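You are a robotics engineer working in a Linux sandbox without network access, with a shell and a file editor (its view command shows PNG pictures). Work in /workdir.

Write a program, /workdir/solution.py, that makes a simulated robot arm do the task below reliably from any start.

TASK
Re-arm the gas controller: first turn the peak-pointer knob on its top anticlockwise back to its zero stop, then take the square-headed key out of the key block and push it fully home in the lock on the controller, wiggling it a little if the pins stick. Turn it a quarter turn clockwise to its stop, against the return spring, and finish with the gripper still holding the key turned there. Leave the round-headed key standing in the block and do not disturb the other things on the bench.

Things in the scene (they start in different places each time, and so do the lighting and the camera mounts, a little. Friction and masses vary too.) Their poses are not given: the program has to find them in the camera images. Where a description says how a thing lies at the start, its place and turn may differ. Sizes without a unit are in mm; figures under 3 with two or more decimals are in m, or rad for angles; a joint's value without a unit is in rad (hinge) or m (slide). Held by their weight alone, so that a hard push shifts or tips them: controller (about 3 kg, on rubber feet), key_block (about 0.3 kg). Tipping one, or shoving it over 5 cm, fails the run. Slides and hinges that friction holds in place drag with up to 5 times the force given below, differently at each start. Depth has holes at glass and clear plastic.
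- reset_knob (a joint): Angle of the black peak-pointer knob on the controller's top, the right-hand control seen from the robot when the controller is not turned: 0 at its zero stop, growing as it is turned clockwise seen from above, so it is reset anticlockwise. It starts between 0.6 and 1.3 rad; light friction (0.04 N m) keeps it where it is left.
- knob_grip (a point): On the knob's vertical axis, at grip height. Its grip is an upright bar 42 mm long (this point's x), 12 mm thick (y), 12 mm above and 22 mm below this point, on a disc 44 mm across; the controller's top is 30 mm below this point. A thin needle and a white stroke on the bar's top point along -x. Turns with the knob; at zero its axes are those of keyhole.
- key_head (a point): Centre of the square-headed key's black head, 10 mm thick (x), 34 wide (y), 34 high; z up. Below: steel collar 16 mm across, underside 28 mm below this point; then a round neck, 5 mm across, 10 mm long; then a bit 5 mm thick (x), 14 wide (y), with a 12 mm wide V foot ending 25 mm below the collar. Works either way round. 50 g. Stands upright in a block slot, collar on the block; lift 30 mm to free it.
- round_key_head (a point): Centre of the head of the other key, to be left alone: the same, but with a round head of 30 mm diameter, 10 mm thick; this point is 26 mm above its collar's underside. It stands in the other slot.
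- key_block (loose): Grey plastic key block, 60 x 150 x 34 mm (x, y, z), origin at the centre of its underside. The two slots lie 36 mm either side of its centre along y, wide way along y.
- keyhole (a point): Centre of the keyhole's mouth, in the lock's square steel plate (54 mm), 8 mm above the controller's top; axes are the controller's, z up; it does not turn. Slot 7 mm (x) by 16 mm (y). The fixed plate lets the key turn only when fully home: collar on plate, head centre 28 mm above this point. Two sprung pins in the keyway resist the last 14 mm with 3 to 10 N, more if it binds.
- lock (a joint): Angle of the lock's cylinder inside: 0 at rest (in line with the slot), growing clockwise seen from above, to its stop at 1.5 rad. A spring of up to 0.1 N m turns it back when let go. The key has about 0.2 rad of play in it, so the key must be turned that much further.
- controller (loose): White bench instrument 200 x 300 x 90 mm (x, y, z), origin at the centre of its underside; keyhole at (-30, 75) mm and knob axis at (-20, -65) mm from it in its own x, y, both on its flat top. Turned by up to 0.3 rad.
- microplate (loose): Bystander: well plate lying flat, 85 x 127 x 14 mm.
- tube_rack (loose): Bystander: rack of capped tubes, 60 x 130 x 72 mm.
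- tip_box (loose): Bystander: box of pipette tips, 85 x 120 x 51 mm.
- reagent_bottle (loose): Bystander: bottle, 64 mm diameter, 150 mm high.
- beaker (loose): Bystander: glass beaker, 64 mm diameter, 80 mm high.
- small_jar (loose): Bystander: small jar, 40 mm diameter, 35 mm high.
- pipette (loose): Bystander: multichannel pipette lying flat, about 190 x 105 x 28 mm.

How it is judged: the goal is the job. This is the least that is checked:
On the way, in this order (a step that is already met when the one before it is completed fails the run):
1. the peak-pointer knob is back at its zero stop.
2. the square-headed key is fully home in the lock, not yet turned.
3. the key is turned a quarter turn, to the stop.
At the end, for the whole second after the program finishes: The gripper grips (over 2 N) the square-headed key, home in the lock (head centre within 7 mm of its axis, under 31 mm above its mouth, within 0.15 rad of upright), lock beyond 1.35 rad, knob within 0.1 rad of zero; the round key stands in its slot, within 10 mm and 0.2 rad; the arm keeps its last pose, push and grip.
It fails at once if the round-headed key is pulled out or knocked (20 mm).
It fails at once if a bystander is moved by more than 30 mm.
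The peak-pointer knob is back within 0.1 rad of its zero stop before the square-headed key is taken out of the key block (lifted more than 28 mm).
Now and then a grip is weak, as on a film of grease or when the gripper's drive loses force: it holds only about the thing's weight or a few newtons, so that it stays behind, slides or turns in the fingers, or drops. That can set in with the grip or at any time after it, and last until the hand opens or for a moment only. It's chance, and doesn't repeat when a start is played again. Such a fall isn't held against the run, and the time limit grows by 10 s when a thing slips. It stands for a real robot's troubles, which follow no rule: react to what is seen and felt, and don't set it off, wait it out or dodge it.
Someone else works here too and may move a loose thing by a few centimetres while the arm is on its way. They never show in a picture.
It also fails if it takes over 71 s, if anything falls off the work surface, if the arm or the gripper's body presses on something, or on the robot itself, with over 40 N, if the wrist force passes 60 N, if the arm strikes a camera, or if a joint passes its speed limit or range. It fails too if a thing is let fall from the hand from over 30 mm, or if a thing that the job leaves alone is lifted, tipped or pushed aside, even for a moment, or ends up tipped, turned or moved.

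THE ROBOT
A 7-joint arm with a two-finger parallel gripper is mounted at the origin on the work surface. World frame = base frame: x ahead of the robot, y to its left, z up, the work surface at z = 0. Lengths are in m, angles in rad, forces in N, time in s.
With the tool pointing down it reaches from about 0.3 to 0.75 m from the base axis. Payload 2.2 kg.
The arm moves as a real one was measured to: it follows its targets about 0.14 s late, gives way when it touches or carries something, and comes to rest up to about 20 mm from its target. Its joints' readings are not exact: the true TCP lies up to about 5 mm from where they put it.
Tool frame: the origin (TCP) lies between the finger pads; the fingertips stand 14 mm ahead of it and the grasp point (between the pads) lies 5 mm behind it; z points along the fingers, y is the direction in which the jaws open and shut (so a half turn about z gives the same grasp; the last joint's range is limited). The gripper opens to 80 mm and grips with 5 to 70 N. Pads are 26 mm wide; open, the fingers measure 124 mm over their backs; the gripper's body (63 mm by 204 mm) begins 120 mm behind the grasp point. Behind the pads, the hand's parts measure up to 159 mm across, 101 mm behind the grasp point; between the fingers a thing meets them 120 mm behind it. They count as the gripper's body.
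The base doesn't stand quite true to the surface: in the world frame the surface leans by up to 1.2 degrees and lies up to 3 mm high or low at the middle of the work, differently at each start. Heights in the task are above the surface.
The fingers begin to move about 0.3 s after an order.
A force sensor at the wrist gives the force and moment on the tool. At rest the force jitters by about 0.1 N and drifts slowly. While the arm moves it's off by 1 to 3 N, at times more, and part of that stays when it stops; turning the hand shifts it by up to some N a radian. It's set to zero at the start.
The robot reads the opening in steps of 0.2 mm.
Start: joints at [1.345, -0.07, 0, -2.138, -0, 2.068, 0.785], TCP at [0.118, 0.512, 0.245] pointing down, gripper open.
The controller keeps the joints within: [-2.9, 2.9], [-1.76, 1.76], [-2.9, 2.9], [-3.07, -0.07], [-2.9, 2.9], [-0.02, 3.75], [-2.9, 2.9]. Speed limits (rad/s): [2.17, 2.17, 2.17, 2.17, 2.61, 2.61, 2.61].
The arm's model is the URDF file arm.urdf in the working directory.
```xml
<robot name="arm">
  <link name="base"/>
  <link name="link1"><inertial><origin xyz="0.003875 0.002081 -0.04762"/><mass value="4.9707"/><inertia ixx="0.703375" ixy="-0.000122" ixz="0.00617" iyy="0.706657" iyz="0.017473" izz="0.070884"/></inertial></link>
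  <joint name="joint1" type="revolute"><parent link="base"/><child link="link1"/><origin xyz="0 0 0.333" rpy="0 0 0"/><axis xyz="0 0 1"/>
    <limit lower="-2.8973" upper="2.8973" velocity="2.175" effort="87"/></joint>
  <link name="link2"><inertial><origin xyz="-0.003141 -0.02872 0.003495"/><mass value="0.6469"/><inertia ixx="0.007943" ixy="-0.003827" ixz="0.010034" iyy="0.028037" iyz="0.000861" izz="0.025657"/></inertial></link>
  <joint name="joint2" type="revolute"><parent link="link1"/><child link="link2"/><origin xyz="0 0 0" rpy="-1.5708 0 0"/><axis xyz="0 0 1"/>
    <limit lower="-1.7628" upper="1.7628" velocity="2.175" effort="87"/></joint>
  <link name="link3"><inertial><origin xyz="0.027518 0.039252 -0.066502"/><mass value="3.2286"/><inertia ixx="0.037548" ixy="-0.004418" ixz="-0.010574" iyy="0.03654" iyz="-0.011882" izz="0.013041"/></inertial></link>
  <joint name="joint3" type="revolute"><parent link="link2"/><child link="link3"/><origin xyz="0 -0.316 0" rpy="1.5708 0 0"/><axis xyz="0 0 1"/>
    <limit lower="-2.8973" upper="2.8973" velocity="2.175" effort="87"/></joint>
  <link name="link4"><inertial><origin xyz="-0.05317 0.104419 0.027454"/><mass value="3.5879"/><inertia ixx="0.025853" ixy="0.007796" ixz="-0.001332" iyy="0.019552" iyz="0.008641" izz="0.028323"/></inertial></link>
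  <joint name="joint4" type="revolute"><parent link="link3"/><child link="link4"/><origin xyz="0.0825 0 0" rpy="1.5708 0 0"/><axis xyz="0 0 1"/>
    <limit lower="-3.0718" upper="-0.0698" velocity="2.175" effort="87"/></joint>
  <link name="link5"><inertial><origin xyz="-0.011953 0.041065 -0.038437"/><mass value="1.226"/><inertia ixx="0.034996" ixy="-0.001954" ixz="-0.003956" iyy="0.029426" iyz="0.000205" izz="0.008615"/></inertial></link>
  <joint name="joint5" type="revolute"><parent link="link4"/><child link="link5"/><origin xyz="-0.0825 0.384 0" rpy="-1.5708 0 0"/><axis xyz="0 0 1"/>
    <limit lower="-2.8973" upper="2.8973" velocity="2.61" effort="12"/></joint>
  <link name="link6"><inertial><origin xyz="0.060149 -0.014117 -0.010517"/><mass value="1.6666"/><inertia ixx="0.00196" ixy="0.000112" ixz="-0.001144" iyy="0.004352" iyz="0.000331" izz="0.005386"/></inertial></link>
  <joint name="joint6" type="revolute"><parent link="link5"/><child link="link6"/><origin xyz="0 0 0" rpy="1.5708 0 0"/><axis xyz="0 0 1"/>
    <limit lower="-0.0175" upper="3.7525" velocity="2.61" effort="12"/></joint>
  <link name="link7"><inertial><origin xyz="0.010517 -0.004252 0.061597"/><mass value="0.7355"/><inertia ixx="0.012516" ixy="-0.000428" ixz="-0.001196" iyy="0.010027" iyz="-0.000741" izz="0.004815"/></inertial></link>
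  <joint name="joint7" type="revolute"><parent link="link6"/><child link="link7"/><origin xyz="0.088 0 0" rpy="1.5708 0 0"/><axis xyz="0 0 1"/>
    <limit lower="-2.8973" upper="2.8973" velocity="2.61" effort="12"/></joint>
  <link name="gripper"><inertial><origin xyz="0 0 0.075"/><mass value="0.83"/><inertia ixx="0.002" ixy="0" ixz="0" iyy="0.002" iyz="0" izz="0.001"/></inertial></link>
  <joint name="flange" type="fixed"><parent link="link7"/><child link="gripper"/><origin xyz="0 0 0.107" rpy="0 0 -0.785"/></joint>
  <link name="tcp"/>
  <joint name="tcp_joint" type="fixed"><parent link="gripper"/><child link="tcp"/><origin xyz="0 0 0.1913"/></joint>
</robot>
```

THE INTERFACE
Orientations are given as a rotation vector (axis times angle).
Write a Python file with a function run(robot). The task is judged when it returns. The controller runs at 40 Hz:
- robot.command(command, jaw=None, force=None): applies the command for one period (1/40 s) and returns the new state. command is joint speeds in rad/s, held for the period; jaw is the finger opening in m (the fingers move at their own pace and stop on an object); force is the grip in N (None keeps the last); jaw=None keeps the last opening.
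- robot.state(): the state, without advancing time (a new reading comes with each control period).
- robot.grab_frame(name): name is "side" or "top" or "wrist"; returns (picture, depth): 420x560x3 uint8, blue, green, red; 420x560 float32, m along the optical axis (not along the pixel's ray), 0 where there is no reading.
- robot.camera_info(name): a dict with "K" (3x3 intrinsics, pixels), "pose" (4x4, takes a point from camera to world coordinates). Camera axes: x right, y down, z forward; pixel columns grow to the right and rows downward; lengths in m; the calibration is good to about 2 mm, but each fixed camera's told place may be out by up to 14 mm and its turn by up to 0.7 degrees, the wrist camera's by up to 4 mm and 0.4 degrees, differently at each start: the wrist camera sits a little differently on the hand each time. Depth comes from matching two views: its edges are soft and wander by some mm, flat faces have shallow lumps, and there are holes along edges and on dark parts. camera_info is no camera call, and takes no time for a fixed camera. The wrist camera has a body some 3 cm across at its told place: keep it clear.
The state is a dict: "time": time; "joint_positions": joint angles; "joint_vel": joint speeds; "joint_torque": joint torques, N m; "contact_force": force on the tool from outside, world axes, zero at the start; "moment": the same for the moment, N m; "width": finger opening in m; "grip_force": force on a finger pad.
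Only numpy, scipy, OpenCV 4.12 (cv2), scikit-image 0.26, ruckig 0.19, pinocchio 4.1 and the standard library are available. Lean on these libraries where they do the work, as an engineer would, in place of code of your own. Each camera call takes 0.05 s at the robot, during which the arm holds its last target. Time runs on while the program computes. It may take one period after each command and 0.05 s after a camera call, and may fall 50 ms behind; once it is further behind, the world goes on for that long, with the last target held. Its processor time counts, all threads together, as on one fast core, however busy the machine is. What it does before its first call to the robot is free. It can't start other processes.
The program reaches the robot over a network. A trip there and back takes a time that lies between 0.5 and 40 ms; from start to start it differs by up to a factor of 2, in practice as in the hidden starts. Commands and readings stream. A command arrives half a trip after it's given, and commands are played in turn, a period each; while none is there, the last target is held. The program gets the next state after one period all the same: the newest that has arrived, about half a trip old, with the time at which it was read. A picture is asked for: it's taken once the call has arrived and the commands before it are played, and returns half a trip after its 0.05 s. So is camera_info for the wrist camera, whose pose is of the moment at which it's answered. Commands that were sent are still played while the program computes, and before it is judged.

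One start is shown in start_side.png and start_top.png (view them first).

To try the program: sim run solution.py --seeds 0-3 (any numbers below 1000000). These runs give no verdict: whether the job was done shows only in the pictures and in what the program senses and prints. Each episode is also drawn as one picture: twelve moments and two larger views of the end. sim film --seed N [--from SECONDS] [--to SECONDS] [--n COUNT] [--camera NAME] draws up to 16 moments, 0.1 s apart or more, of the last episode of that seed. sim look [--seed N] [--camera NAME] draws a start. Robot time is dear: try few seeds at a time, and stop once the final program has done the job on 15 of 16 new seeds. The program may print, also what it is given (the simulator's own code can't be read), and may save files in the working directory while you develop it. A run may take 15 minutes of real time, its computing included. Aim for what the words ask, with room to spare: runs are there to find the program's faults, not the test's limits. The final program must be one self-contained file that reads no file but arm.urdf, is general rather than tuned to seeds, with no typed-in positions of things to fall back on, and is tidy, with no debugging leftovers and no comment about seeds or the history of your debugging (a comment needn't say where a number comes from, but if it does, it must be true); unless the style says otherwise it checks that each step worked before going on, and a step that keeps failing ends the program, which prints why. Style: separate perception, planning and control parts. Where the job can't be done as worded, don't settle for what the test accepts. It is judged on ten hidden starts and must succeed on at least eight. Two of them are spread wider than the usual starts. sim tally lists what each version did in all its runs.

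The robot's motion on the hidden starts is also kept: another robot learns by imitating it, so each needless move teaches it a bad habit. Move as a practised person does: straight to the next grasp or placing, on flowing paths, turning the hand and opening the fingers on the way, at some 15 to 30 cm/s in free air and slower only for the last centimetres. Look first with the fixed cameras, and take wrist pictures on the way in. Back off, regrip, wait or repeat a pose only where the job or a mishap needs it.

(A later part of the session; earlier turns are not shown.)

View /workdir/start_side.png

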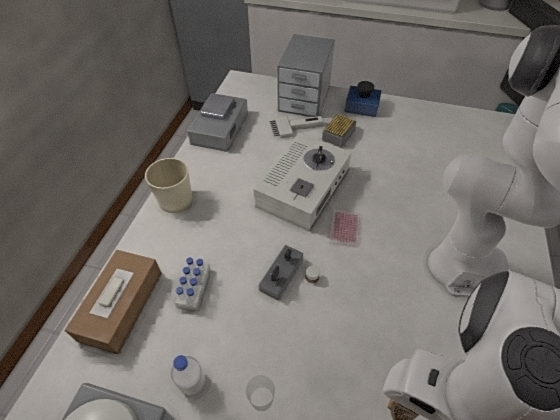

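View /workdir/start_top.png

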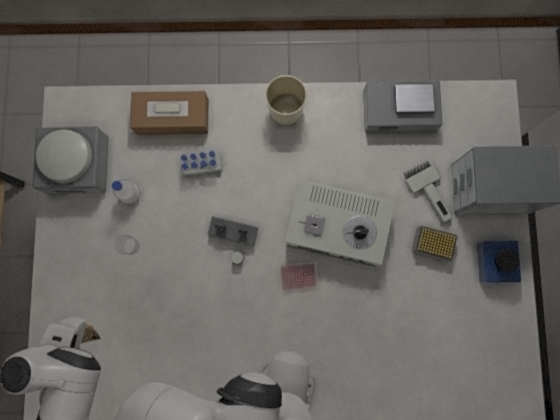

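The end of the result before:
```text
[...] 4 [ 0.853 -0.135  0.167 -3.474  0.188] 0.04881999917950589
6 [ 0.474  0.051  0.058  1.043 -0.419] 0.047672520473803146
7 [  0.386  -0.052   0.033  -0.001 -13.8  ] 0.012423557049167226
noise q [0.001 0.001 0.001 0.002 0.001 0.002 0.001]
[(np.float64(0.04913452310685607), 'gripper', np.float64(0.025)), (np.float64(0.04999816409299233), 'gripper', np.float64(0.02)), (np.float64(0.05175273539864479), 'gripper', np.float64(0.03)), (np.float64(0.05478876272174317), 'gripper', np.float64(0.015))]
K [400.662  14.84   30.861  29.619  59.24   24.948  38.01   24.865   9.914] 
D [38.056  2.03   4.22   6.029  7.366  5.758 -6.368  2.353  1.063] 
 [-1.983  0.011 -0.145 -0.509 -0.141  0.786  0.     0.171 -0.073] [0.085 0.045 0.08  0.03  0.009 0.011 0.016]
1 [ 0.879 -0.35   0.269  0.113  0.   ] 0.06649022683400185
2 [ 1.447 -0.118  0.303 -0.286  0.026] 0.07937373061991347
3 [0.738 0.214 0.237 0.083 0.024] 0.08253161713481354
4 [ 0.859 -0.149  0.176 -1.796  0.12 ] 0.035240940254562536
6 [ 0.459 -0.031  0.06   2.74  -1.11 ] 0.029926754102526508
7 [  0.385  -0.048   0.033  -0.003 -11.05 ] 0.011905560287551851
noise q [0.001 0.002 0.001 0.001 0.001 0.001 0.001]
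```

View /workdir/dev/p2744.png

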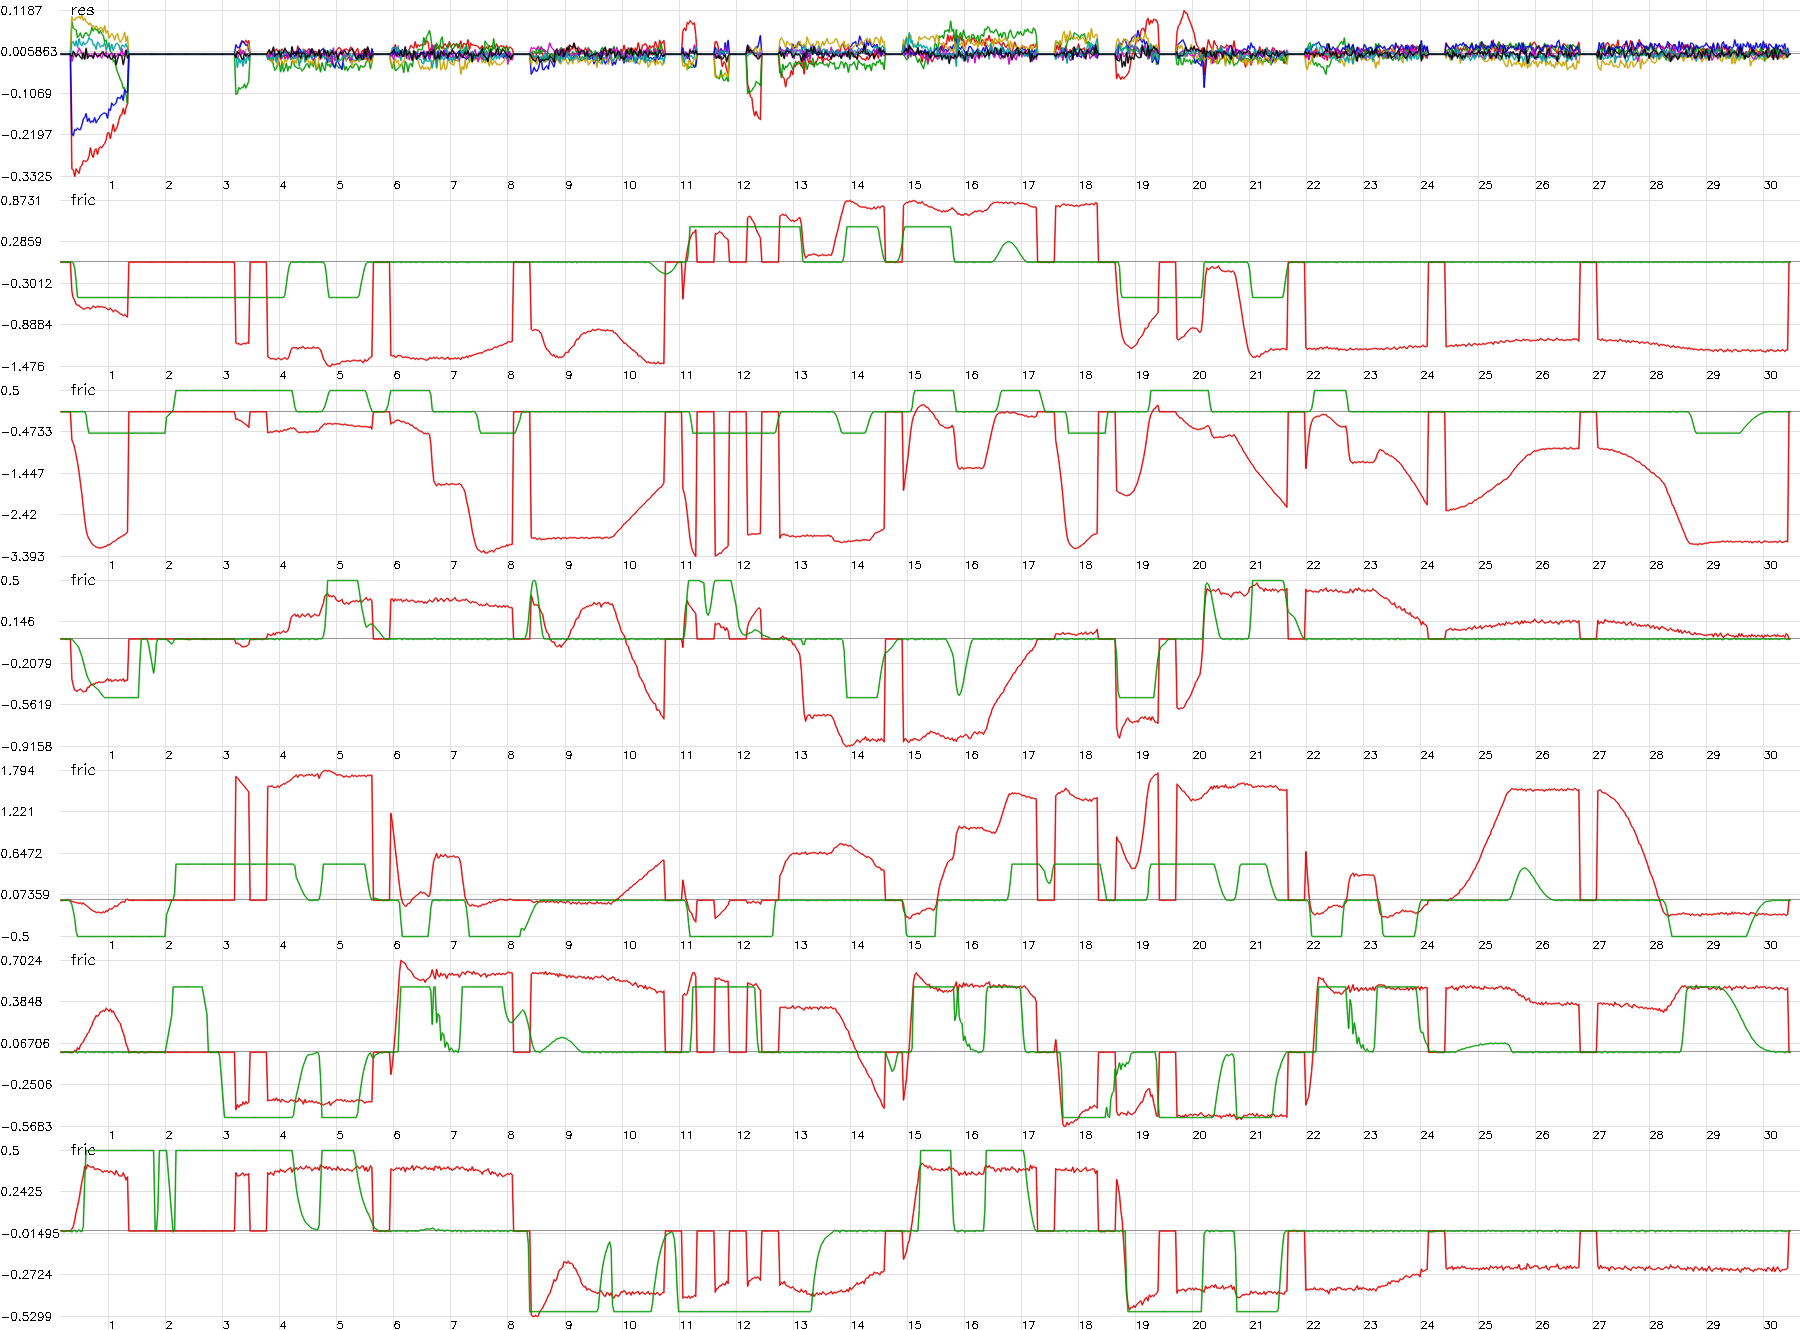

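```bash
cd /workdir; cat > dev/v2.py <<'E'
import sys;sys.path.insert(0,'dev')
from probe1 import *
np.set_printoptions(suppress=True,precision=4,linewidth=170)
rows=[]
for f in('2744','2737'):
  d=pickle.load(open(f'dev/p1_{f}.pkl','rb'));X=np.linalg.inv(fk(d['pics'][0][1]['joint_positions']))@d['wi']['pose'];K=d['wi']['K']
  a=[];b=[]
  for i,z0 in((9,.08),(14,0),(15,0),(19,.07)):
    (im,dep),s0,s1,_=d['pics'][i];P=cloud(dep,K,fk(s1['joint_positions'])@X)
    c=cv2.applyColorMap(np.clip((P[...,2]-z0)/.085*255,0,255).astype('u1'),cv2.COLORMAP_TURBO);c[dep==0]=0
    y0=170 if i==15 else 110
    cr=lambda x:cv2.resize(x[y0:y0+190,215:405],None,fx=2.6,fy=2.6,interpolation=cv2.INTER_CUBIC)
    a.append(cr(cv2.convertScaleAbs(im,alpha=1.5)));b.append(cr(c))
  rows+=[np.hstack(a),np.hstack(b)]
  for i,p in enumerate(d['pics']):
    (im,dep),s0,s1,_=p;P=cloud(dep,K,fk(s1['joint_positions'])@X)[dep>0];o=[]
    for h in(0,.09):
      Q=P[abs(P[:,2]-h)<.015][::5]
      if len(Q)<3000:continue
      A=np.c_[Q[:,:2]-[.55,0],np.ones(len(Q))];k=np.ones(len(Q),bool)
      for t in(.006,.003,.002):c=np.linalg.lstsq(A[k],Q[k,2],rcond=None)[0];k=abs(A@c-Q[:,2])<t
      o+=[c,round((A@c-Q[:,2])[k].std(),4)]
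    print(i,*o)
cv2.imwrite('dev/w.png',np.vstack(rows))
E
python dev/v2.py
```

View /workdir/dev/w.png

```text
0 [-0.0028  0.0165  0.0002] 0.0008
1 [0.0001 0.019  0.0011] 0.0008
2 [0.0021 0.0183 0.0018] 0.0008
3 [0.0036 0.0167 0.0036] 0.0008
4 [0.0093 0.0156 0.0056] 0.0008
5 [0.0062 0.0134 0.0044] 0.0008
6 [0.0104 0.0111 0.004 ] 0.0008 [0.0128 0.009  0.0942] 0.0008
7 [0.0071 0.0101 0.0034] 0.0008 [0.0066 0.0089 0.0939] 0.0008
8 [0.0085 0.0092 0.0035] 0.0008 [0.0074 0.0085 0.0942] 0.0008
9 [0.0084 0.0092 0.0037] 0.0008 [0.0072 0.0092 0.0945] 0.0008
10 [0.0043 0.0116 0.0045] 0.0008 [0.0025 0.0107 0.0952] 0.0008
11 [0.0032 0.0127 0.0042] 0.0008 [0.0012 0.0114 0.0948] 0.0008
12 [0.0006 0.0122 0.0058] 0.0008 [0.0004 0.0094 0.0961] 0.0007
13 [0.0006 0.0112 0.0048] 0.0008
14 [0.     0.0101 0.0042] 0.0008
15 [0.0007 0.0109 0.0045] 0.0007
16 [0.0006 0.0104 0.006 ] 0.0008
17 [0.0009 0.0079 0.0046] 0.0008 [0.0013 0.0056 0.0948] 0.0007
18 [-0.0007  0.0073  0.004 ] 0.0008 [-0.0013  0.0048  0.0943] 0.0008
19 [-0.0004  0.0074  0.004 ] 0.0008 [-0.001   0.0042  0.0943] 0.0007
20 [-0.0005  0.0073  0.0041] 0.0008 [-0.0011  0.0043  0.0943] 0.0007
21 [-0.0005  0.0072  0.004 ] 0.0008 [-0.0006  0.0041  0.0942] 0.0007
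0 [-0.0149  0.0028 -0.0007] 0.0008
1 [-0.0143  0.0028 -0.0006] 0.0008
2 [-0.0135  0.0026 -0.0007] 0.0008
3 [-0.012   0.0025  0.    ] 0.0008
4 [-0.0089  0.0024  0.0007] 0.0008
5 [-0.0113  0.      0.0007] 0.0008 [-0.0027  0.0004  0.091 ] 0.0008
6 [-0.0105 -0.0011  0.0004] 0.0008 [-0.0082 -0.0033  0.0907] 0.0008
7 [-0.012  -0.0021  0.0001] 0.0008 [-0.0115 -0.0039  0.0906] 0.0008
8 [-0.011  -0.0025  0.0005] 0.0008 [-0.0116 -0.0034  0.0911] 0.0008
9 [-0.011  -0.0023  0.0007] 0.0008 [-0.0114 -0.0031  0.0913] 0.0008
10 [-0.0123 -0.0029  0.0006] 0.0007 [-0.0137 -0.0047  0.0911] 0.0008
11 [-0.0136 -0.0029  0.0002] 0.0008 [-0.0151 -0.0047  0.0907] 0.0008
12 [-0.0112 -0.0034  0.0022] 0.0008 [-0.0105 -0.0058  0.0927] 0.0007
13 [-0.0099 -0.0019  0.0019] 0.0008 [ 0.0123 -0.0726  0.1003] 0.0011
14 [-0.0116 -0.0018  0.0012] 0.0008
15 [-0.0118 -0.0017  0.0007] 0.0007
16 [-0.0115 -0.0017  0.0025] 0.0008
17 [-0.0121 -0.0032  0.0013] 0.0008 [-0.0123 -0.0069  0.0918] 0.0007
18 [-0.0118 -0.0043  0.0008] 0.0008 [-0.0104 -0.0072  0.0913] 0.0008
19 [-0.0111 -0.0042  0.001 ] 0.0008 [-0.0102 -0.0067  0.0915] 0.0007
20 [-0.0115 -0.0045  0.0009] 0.0008 [-0.0111 -0.0069  0.0914] 0.0007
21 [-0.0114 -0.0045  0.0009] 0.0007 [-0.0105 -0.0063  0.0913] 0.0007
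```

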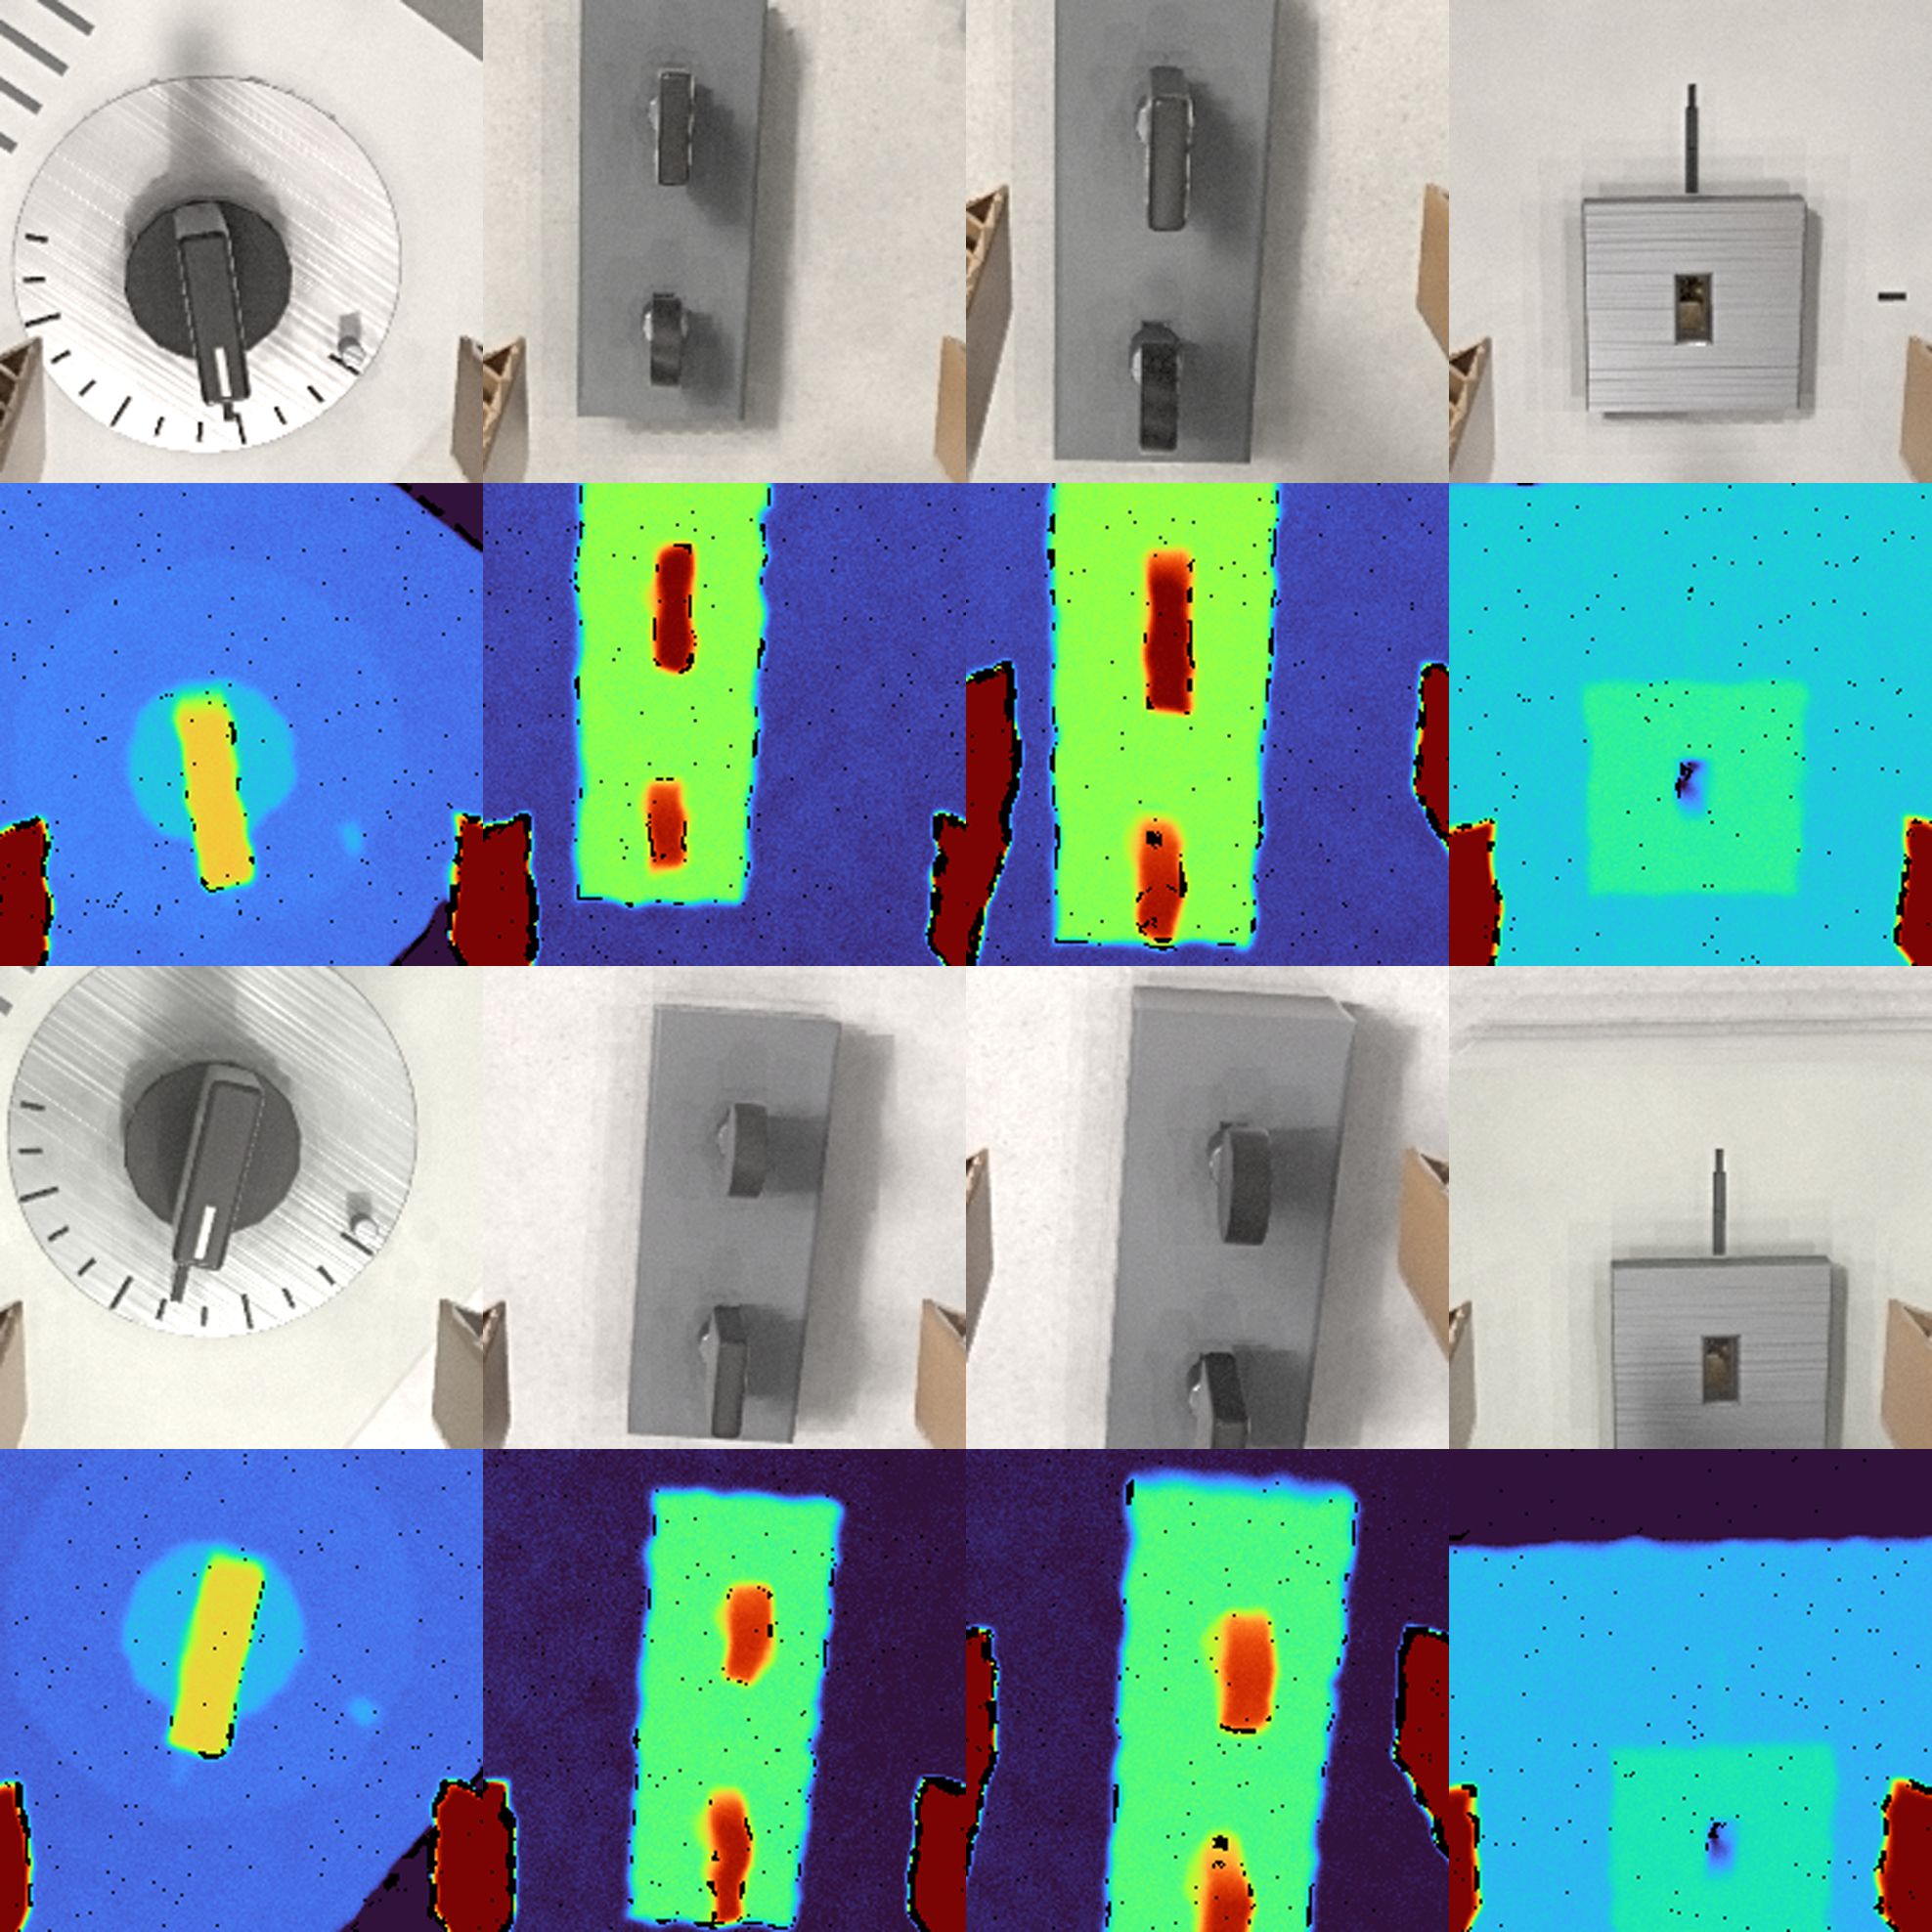

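```bash
cd /workdir; cat > dev/tune.py <<'E'
import os;os.environ['OMP_NUM_THREADS']='1';os.environ['OPENBLAS_NUM_THREADS']='1'
import sys;sys.path.insert(0,'dev')
from probe1 import *;from plot import plot
from multiprocessing import Pool
np.set_printoptions(suppress=True,precision=3,linewidth=170)
G=m.getFrameId('gripper');ARM=np.array([.28,.28,.2,.17,.06,.06,.033]);FC=np.array([.92,1.44,.7,.86,.6,.47,.385])
def KD(q):
    J=pin.computeFrameJacobian(m,D,q,G,pin.LOCAL_WORLD_ALIGNED)
    M=pin.crba(m,D,q);M=np.triu(M)+np.triu(M,1).T+np.diag(ARM)
    return J.T*[400,400,400,15,15,15]@J+np.diag([40,30,50,25,35,25,10]),J.T*[37,37,37,2,2,2]@J+np.diag([4,6,5,5,3,2,1]),M
def bias():
 for f in('2744','2737'):
  d=pickle.load(open(f'dev/p1_{f}.pkl','rb'));L=d['log'];t=np.array([l[2]['time'] for l in L]);qt=np.array([l[0] for l in L]);q=np.array([l[2]['joint_positions'] for l in L])
  v=np.gradient(q,t,axis=0);a=np.gradient(v,t,axis=0);e=np.array([np.interp(t-.028,t,qt[:,j]) for j in range(7)]).T-q
  r=np.array([(lambda K,Dm,M:K@e[i]-Dm@v[i]-M@a[i])(*KD(q[i])) for i in range(len(t))])
  for j in(0,1,2,3,5,6):
    p=r[(v[:,j]>.004)&(v[:,j]<.1),j];n=r[(v[:,j]<-.004)&(v[:,j]>-.1),j];print(j+1,np.percentile(p,[10,50,90]),np.percentile(n,[10,50,90]))
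segs=[(0,1.8,[.1,-.35,0,.8]),(1.5,.8,[.008,.005,0,.1]),(1.7,1.2,[0,0,-.07,0]),(2.3,.4,[-.0015,.001,0,0]),(2.8,1,[0,0,-.02,0])]
x0=np.array([.48,.25,.2,.6]);q=np.array([.4,0,0,-2.1,0,2.1,.6])
for _ in range(5):q=ik(q,x0)
TT=np.arange(-.2,4.6,1/240);QR=[]
for t in TT:
    x=x0.copy()
    for s,T,dd in segs:u=np.clip((t-s)/T,0,1);x+=np.array(dd)*(10*u**3-15*u**4+6*u**5)
    q=ik(q,x);QR.append(q)
QR=np.array(QR);VR=np.gradient(QR,TT,axis=0);AR=np.gradient(VR,TT,axis=0);KDs=[KD(x) for x in QR];KI=[np.linalg.inv(k[0]) for k in KDs]
MI=[np.linalg.inv(k[2]+k[1]/240) for k in KDs];JT=[pin.computeFrameJacobian(m,D,x,F,pin.LOCAL_WORLD_ALIGNED).copy() for x in QR]
def sim(p,seed,show=False):
    kp,kd,ki,fr,lam,v0,tp,mp,md,sm=p
    rg=np.random.default_rng(seed);fc=FC*rg.uniform(.8,1.2,7);b=FC*rg.uniform(-.5,.5,7);dl=[1,2,3,2,1,7][seed%6]
    q=QR[0].copy();v=np.zeros(7);hist=[q.copy()]*(dl+1);qt=q.copy();I=np.zeros(7);f=np.zeros(7);out=[];s=np.zeros(7)
    for i in range(0,len(TT)-20,6):
        e=QR[i]-q;ed=VR[i]-v-rg.normal(0,.0025,7);k=i+8;K,Dm,M=KDs[k]
        I=np.clip(I+ki*.025*K@np.clip(e,-.004,.004),-FC,FC)
        s+=min(sm,1)*(np.tanh((VR[k]+lam*(e+tp*ed))/v0)-s)
        tau=M@(AR[k]+mp*e+md*ed)+Dm@VR[k]+fr*FC*s+I
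        n=QR[k]+KI[k]@tau+kp*e+kd*ed
        out.append(np.r_[TT[i],JT[i]@e,(n-qt)*40])
        for j in range(6):
            hist.append(qt+(n-qt)*(j+1)/6);K,Dm,M=KDs[i];A=MI[i]/240
            v=v+A@(K@(hist[-1-dl]-q)-Dm@v+b+f)
            for _ in range(2):
              for a in range(7):
                fn=min(max(f[a]-v[a]/A[a,a],-fc[a]),fc[a]);v+=A[a]*(fn-f[a]);f[a]=fn
            q=q+v/240
        qt=n
    o=np.array(out);k=o[:,0]>2.2
    if show:plot(o[:,0],[('e',o[:,1:4]*1e3),('r',o[:,4:7]*1e3),('u',o[:,7:])],show)
    return np.sqrt((o[k,1:4]**2).sum(1).mean())*1e3+.3e3*np.sqrt((o[:,1:4]**2).sum(1).mean())+60*np.sqrt((o[k,4:7]**2).sum(1).mean())+8*np.sqrt((np.diff(o[:,7:],axis=0)**2).mean())
def cost(p):return np.mean([sim(p,s) for s in range(6)])
if __name__=='__main__':
    bias()
    mu=np.log([.7,.1,3,.8,10,.02,.05,30,5,.6]);sd=np.ones(10)*.5;sd[3]=.15;rg=np.random.default_rng(0)
    with Pool(4) as P:
        for it in range(16):
            X=mu+sd*rg.normal(size=(40,10));c=np.array(P.map(cost,np.exp(X)));k=np.argsort(c)[:8];mu=X[k].mean(0);sd=.6*sd+.45*X[k].std(0);print(c[k[0]].round(3),np.exp(mu))
    print([sim(np.exp(mu),s,f'dev/t{s}.png') for s in range(6,12)])
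    cv2.imwrite('dev/p.png',np.vstack([cv2.imread(f'dev/t{s}.png') for s in(7,11)]))
E
time python dev/tune.py
```

View /workdir/dev/p.png

```bash
cd /workdir; cat > dev/v3.py <<'E'
import sys;sys.path.insert(0,'dev')
from probe1 import *
rows=[]
for s in range(6):
    d=pickle.load(open(f'dev/s{s}.pkl','rb'));(im,dep),info=d['wrist'];K=info['K'];X=np.linalg.inv(fk(d['s']['joint_positions']))@info['pose']
    f=im.astype('f4');ch=(f[...,2]-f[...,0])/(f[...,2]+f[...,0]+10)
    r=[]
    for a in(im,cv2.cvtColor(np.clip(ch*700,0,255).astype('u1'),8)):
      b=cv2.resize(a[210:330,180:480],None,fx=3,fy=3,interpolation=cv2.INTER_CUBIC)
      for y in(-.0402,.0402):
        for x in(-.013,.013):
          for z in(.014,0,-.02):
            p=K@(np.linalg.inv(X)@[x,y,z,1])[:3];cv2.circle(b,(int((p[0]/p[2]-180+.5)*3),int((p[1]/p[2]-210+.5)*3)),2,(0,255,0),-1)
      r.append(b)
    rows.append(np.hstack(r))
cv2.imwrite('dev/w.png',np.vstack(rows))
E
python dev/v3.py
```

View /workdir/dev/w.png

```text
1 [1.147 1.196 1.248] [-1.062 -1.006 -0.567]
2 [-0.326 -0.166  0.104] [-3.223 -3.02  -2.874]
3 [0.418 0.655 0.78 ] [-0.585 -0.523  0.095]
4 [1.493 1.564 1.741] [-0.243 -0.217 -0.057]
6 [0.503 0.535 0.618] [-0.524 -0.486 -0.384]
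7 [0.458 0.463 0.468] [-0.32  -0.315 -0.311]
1 [1.274 1.323 1.431] [-0.871 -0.803 -0.542]
2 [-0.198  0.041  0.087] [-3.095 -2.926 -2.83 ]
3 [0.701 0.817 0.95 ] [-0.482 -0.374 -0.092]
4 [1.479 1.552 1.68 ] [-0.265 -0.206 -0.118]
6 [0.508 0.554 0.622] [-0.464 -0.424 -0.382]
7 [0.459 0.462 0.468] [-0.321 -0.316 -0.312]
0.9 [ 0.783  0.065  4.534  0.82   9.719  0.019  0.049 43.371  3.64   0.344]
0.821 [ 1.039  0.059  5.556  0.865 10.535  0.017  0.031 59.767  3.141  0.306]
0.699 [ 1.518  0.043  6.058  0.793  8.934  0.015  0.032 72.35   3.392  0.29 ]
0.685 [ 1.525  0.047  8.339  0.797  8.234  0.011  0.034 68.109  2.954  0.245]
0.649 [ 1.248  0.042  8.088  0.787  9.024  0.01   0.024 76.633  4.26   0.208]
0.663 [ 1.2    0.037  7.936  0.794  8.714  0.01   0.022 86.819  4.852  0.203]
0.637 [ 1.358  0.036  9.541  0.766  9.188  0.008  0.019 90.709  5.383  0.22 ]
0.642 [  1.293   0.042   9.925   0.751   6.394   0.007   0.018 109.536   5.571   0.234]
0.617 [ 1.337  0.036 10.165  0.801  7.96   0.006  0.011 92.406  5.33   0.213]
0.606 [ 1.307  0.039  9.93   0.831  7.642  0.006  0.01  99.933  5.35   0.221]
0.604 [  1.525   0.039   9.063   0.829   6.998   0.005   0.008 102.867   5.511   0.196]
0.61 [ 1.607  0.04   9.456  0.824  8.342  0.005  0.008 89.918  6.108  0.2  ]
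0.601 [ 1.46   0.039 10.304  0.811  9.364  0.005  0.007 92.121  5.582  0.208]
0.592 [ 1.431  0.038  9.84   0.792  8.997  0.005  0.007 87.975  5.205  0.214]
0.591 [ 1.496  0.037  9.745  0.809  8.693  0.005  0.007 85.728  4.992  0.228]
0.589 [ 1.572  0.032  8.741  0.804  9.315  0.004  0.007 82.153  5.145  0.235]
[np.float64(0.5349909145684518), np.float64(0.5407708832651927), np.float64(0.5838322881171459), np.float64(0.6269572068239935), np.float64(0.5372722720938778), np.float64(0.7598594664273133)]

real	0m56.863s
user	3m0.865s
sys	0m0.349s
```

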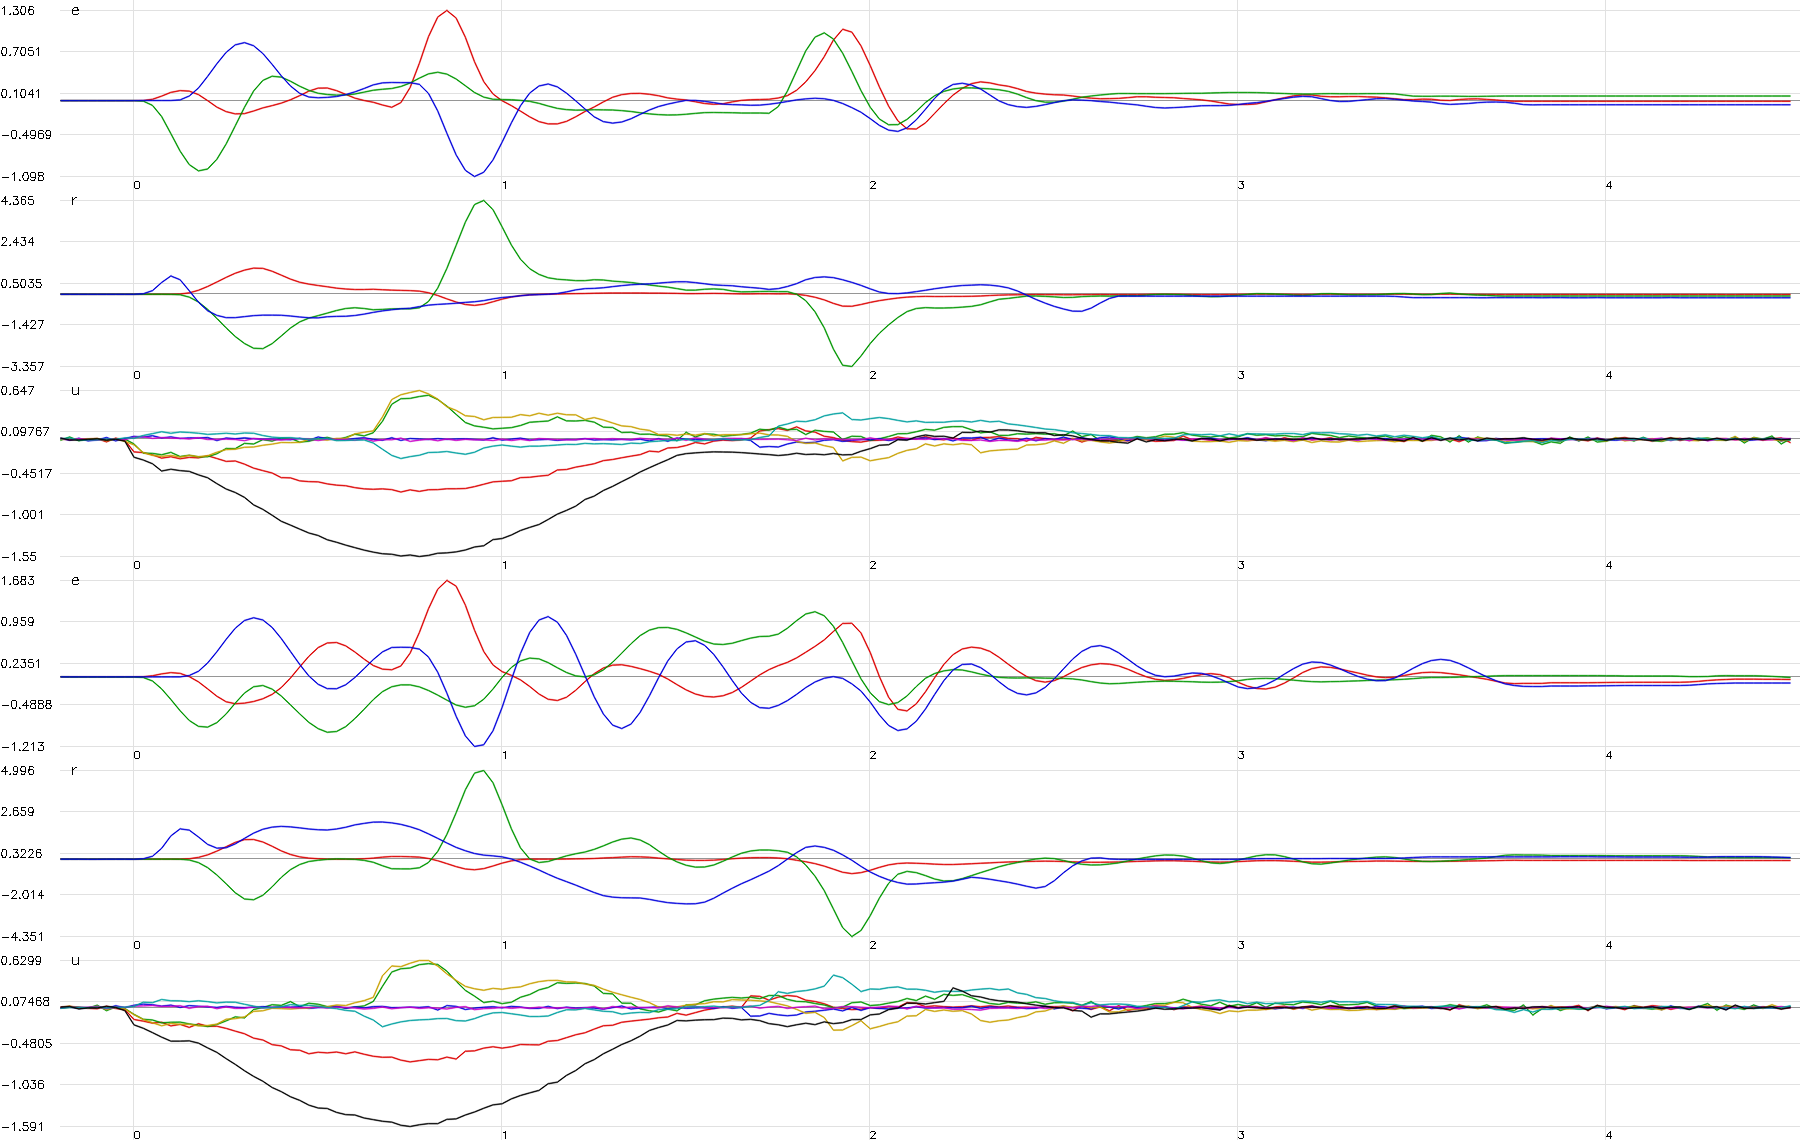

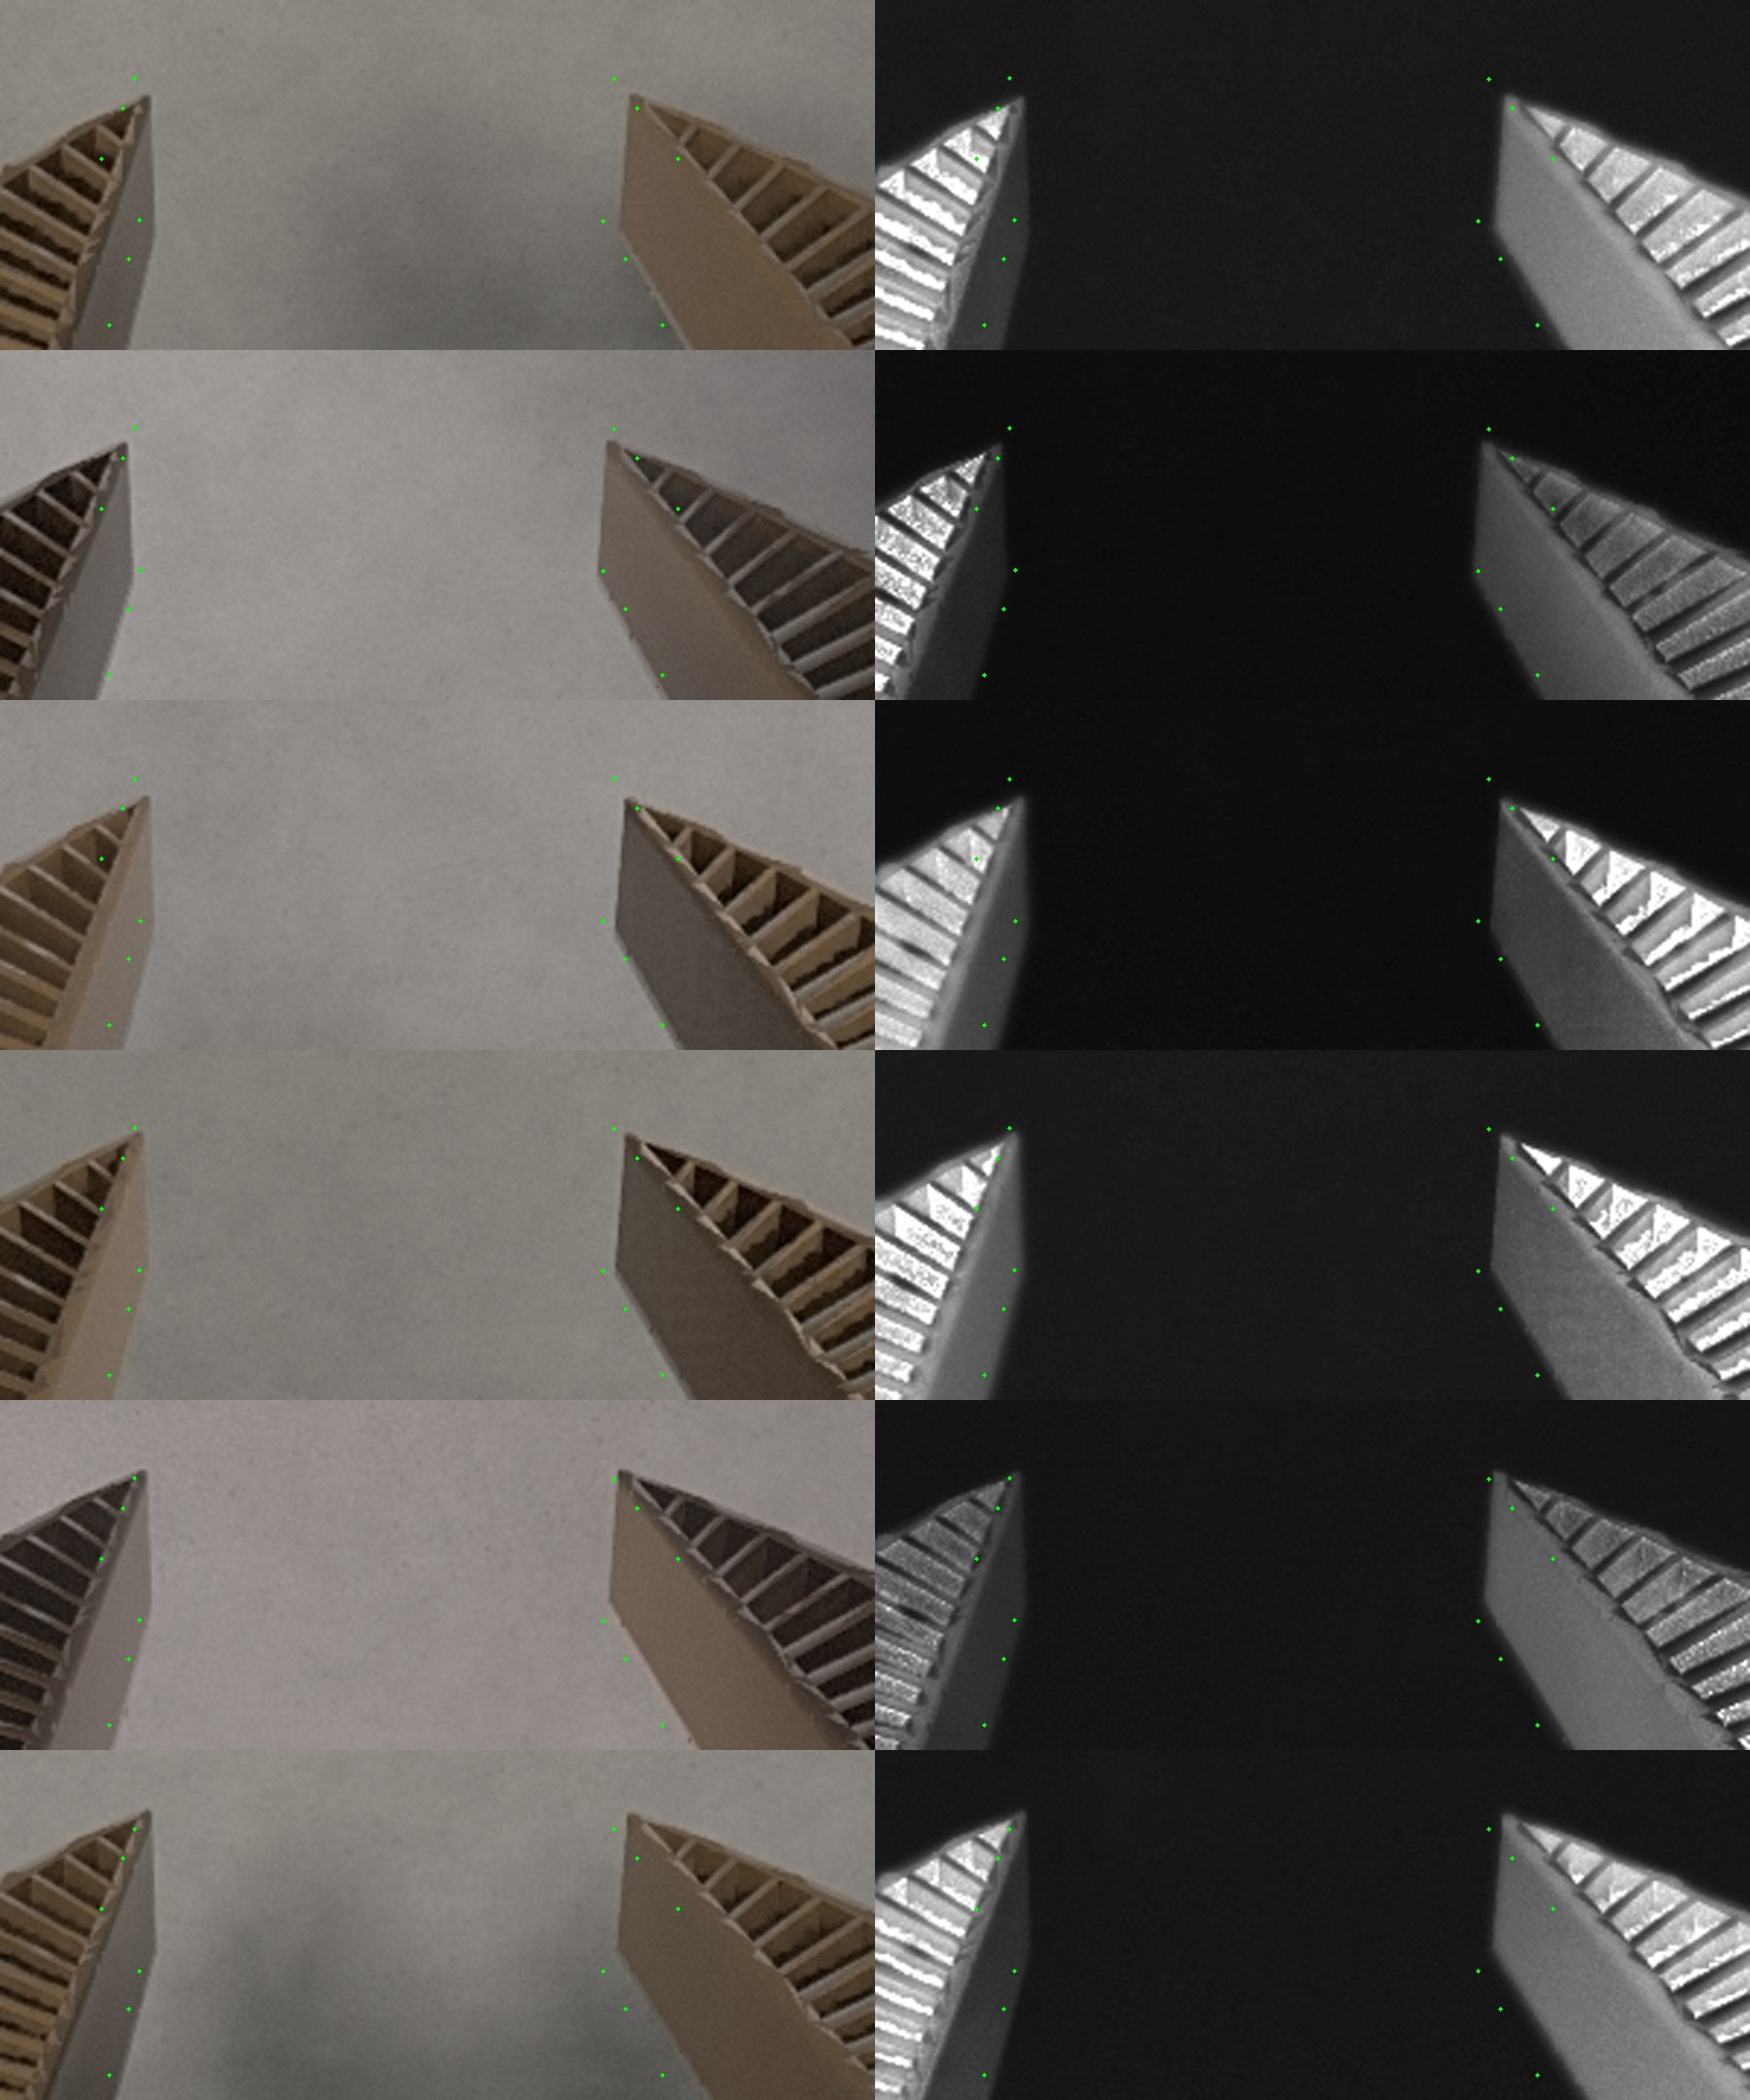

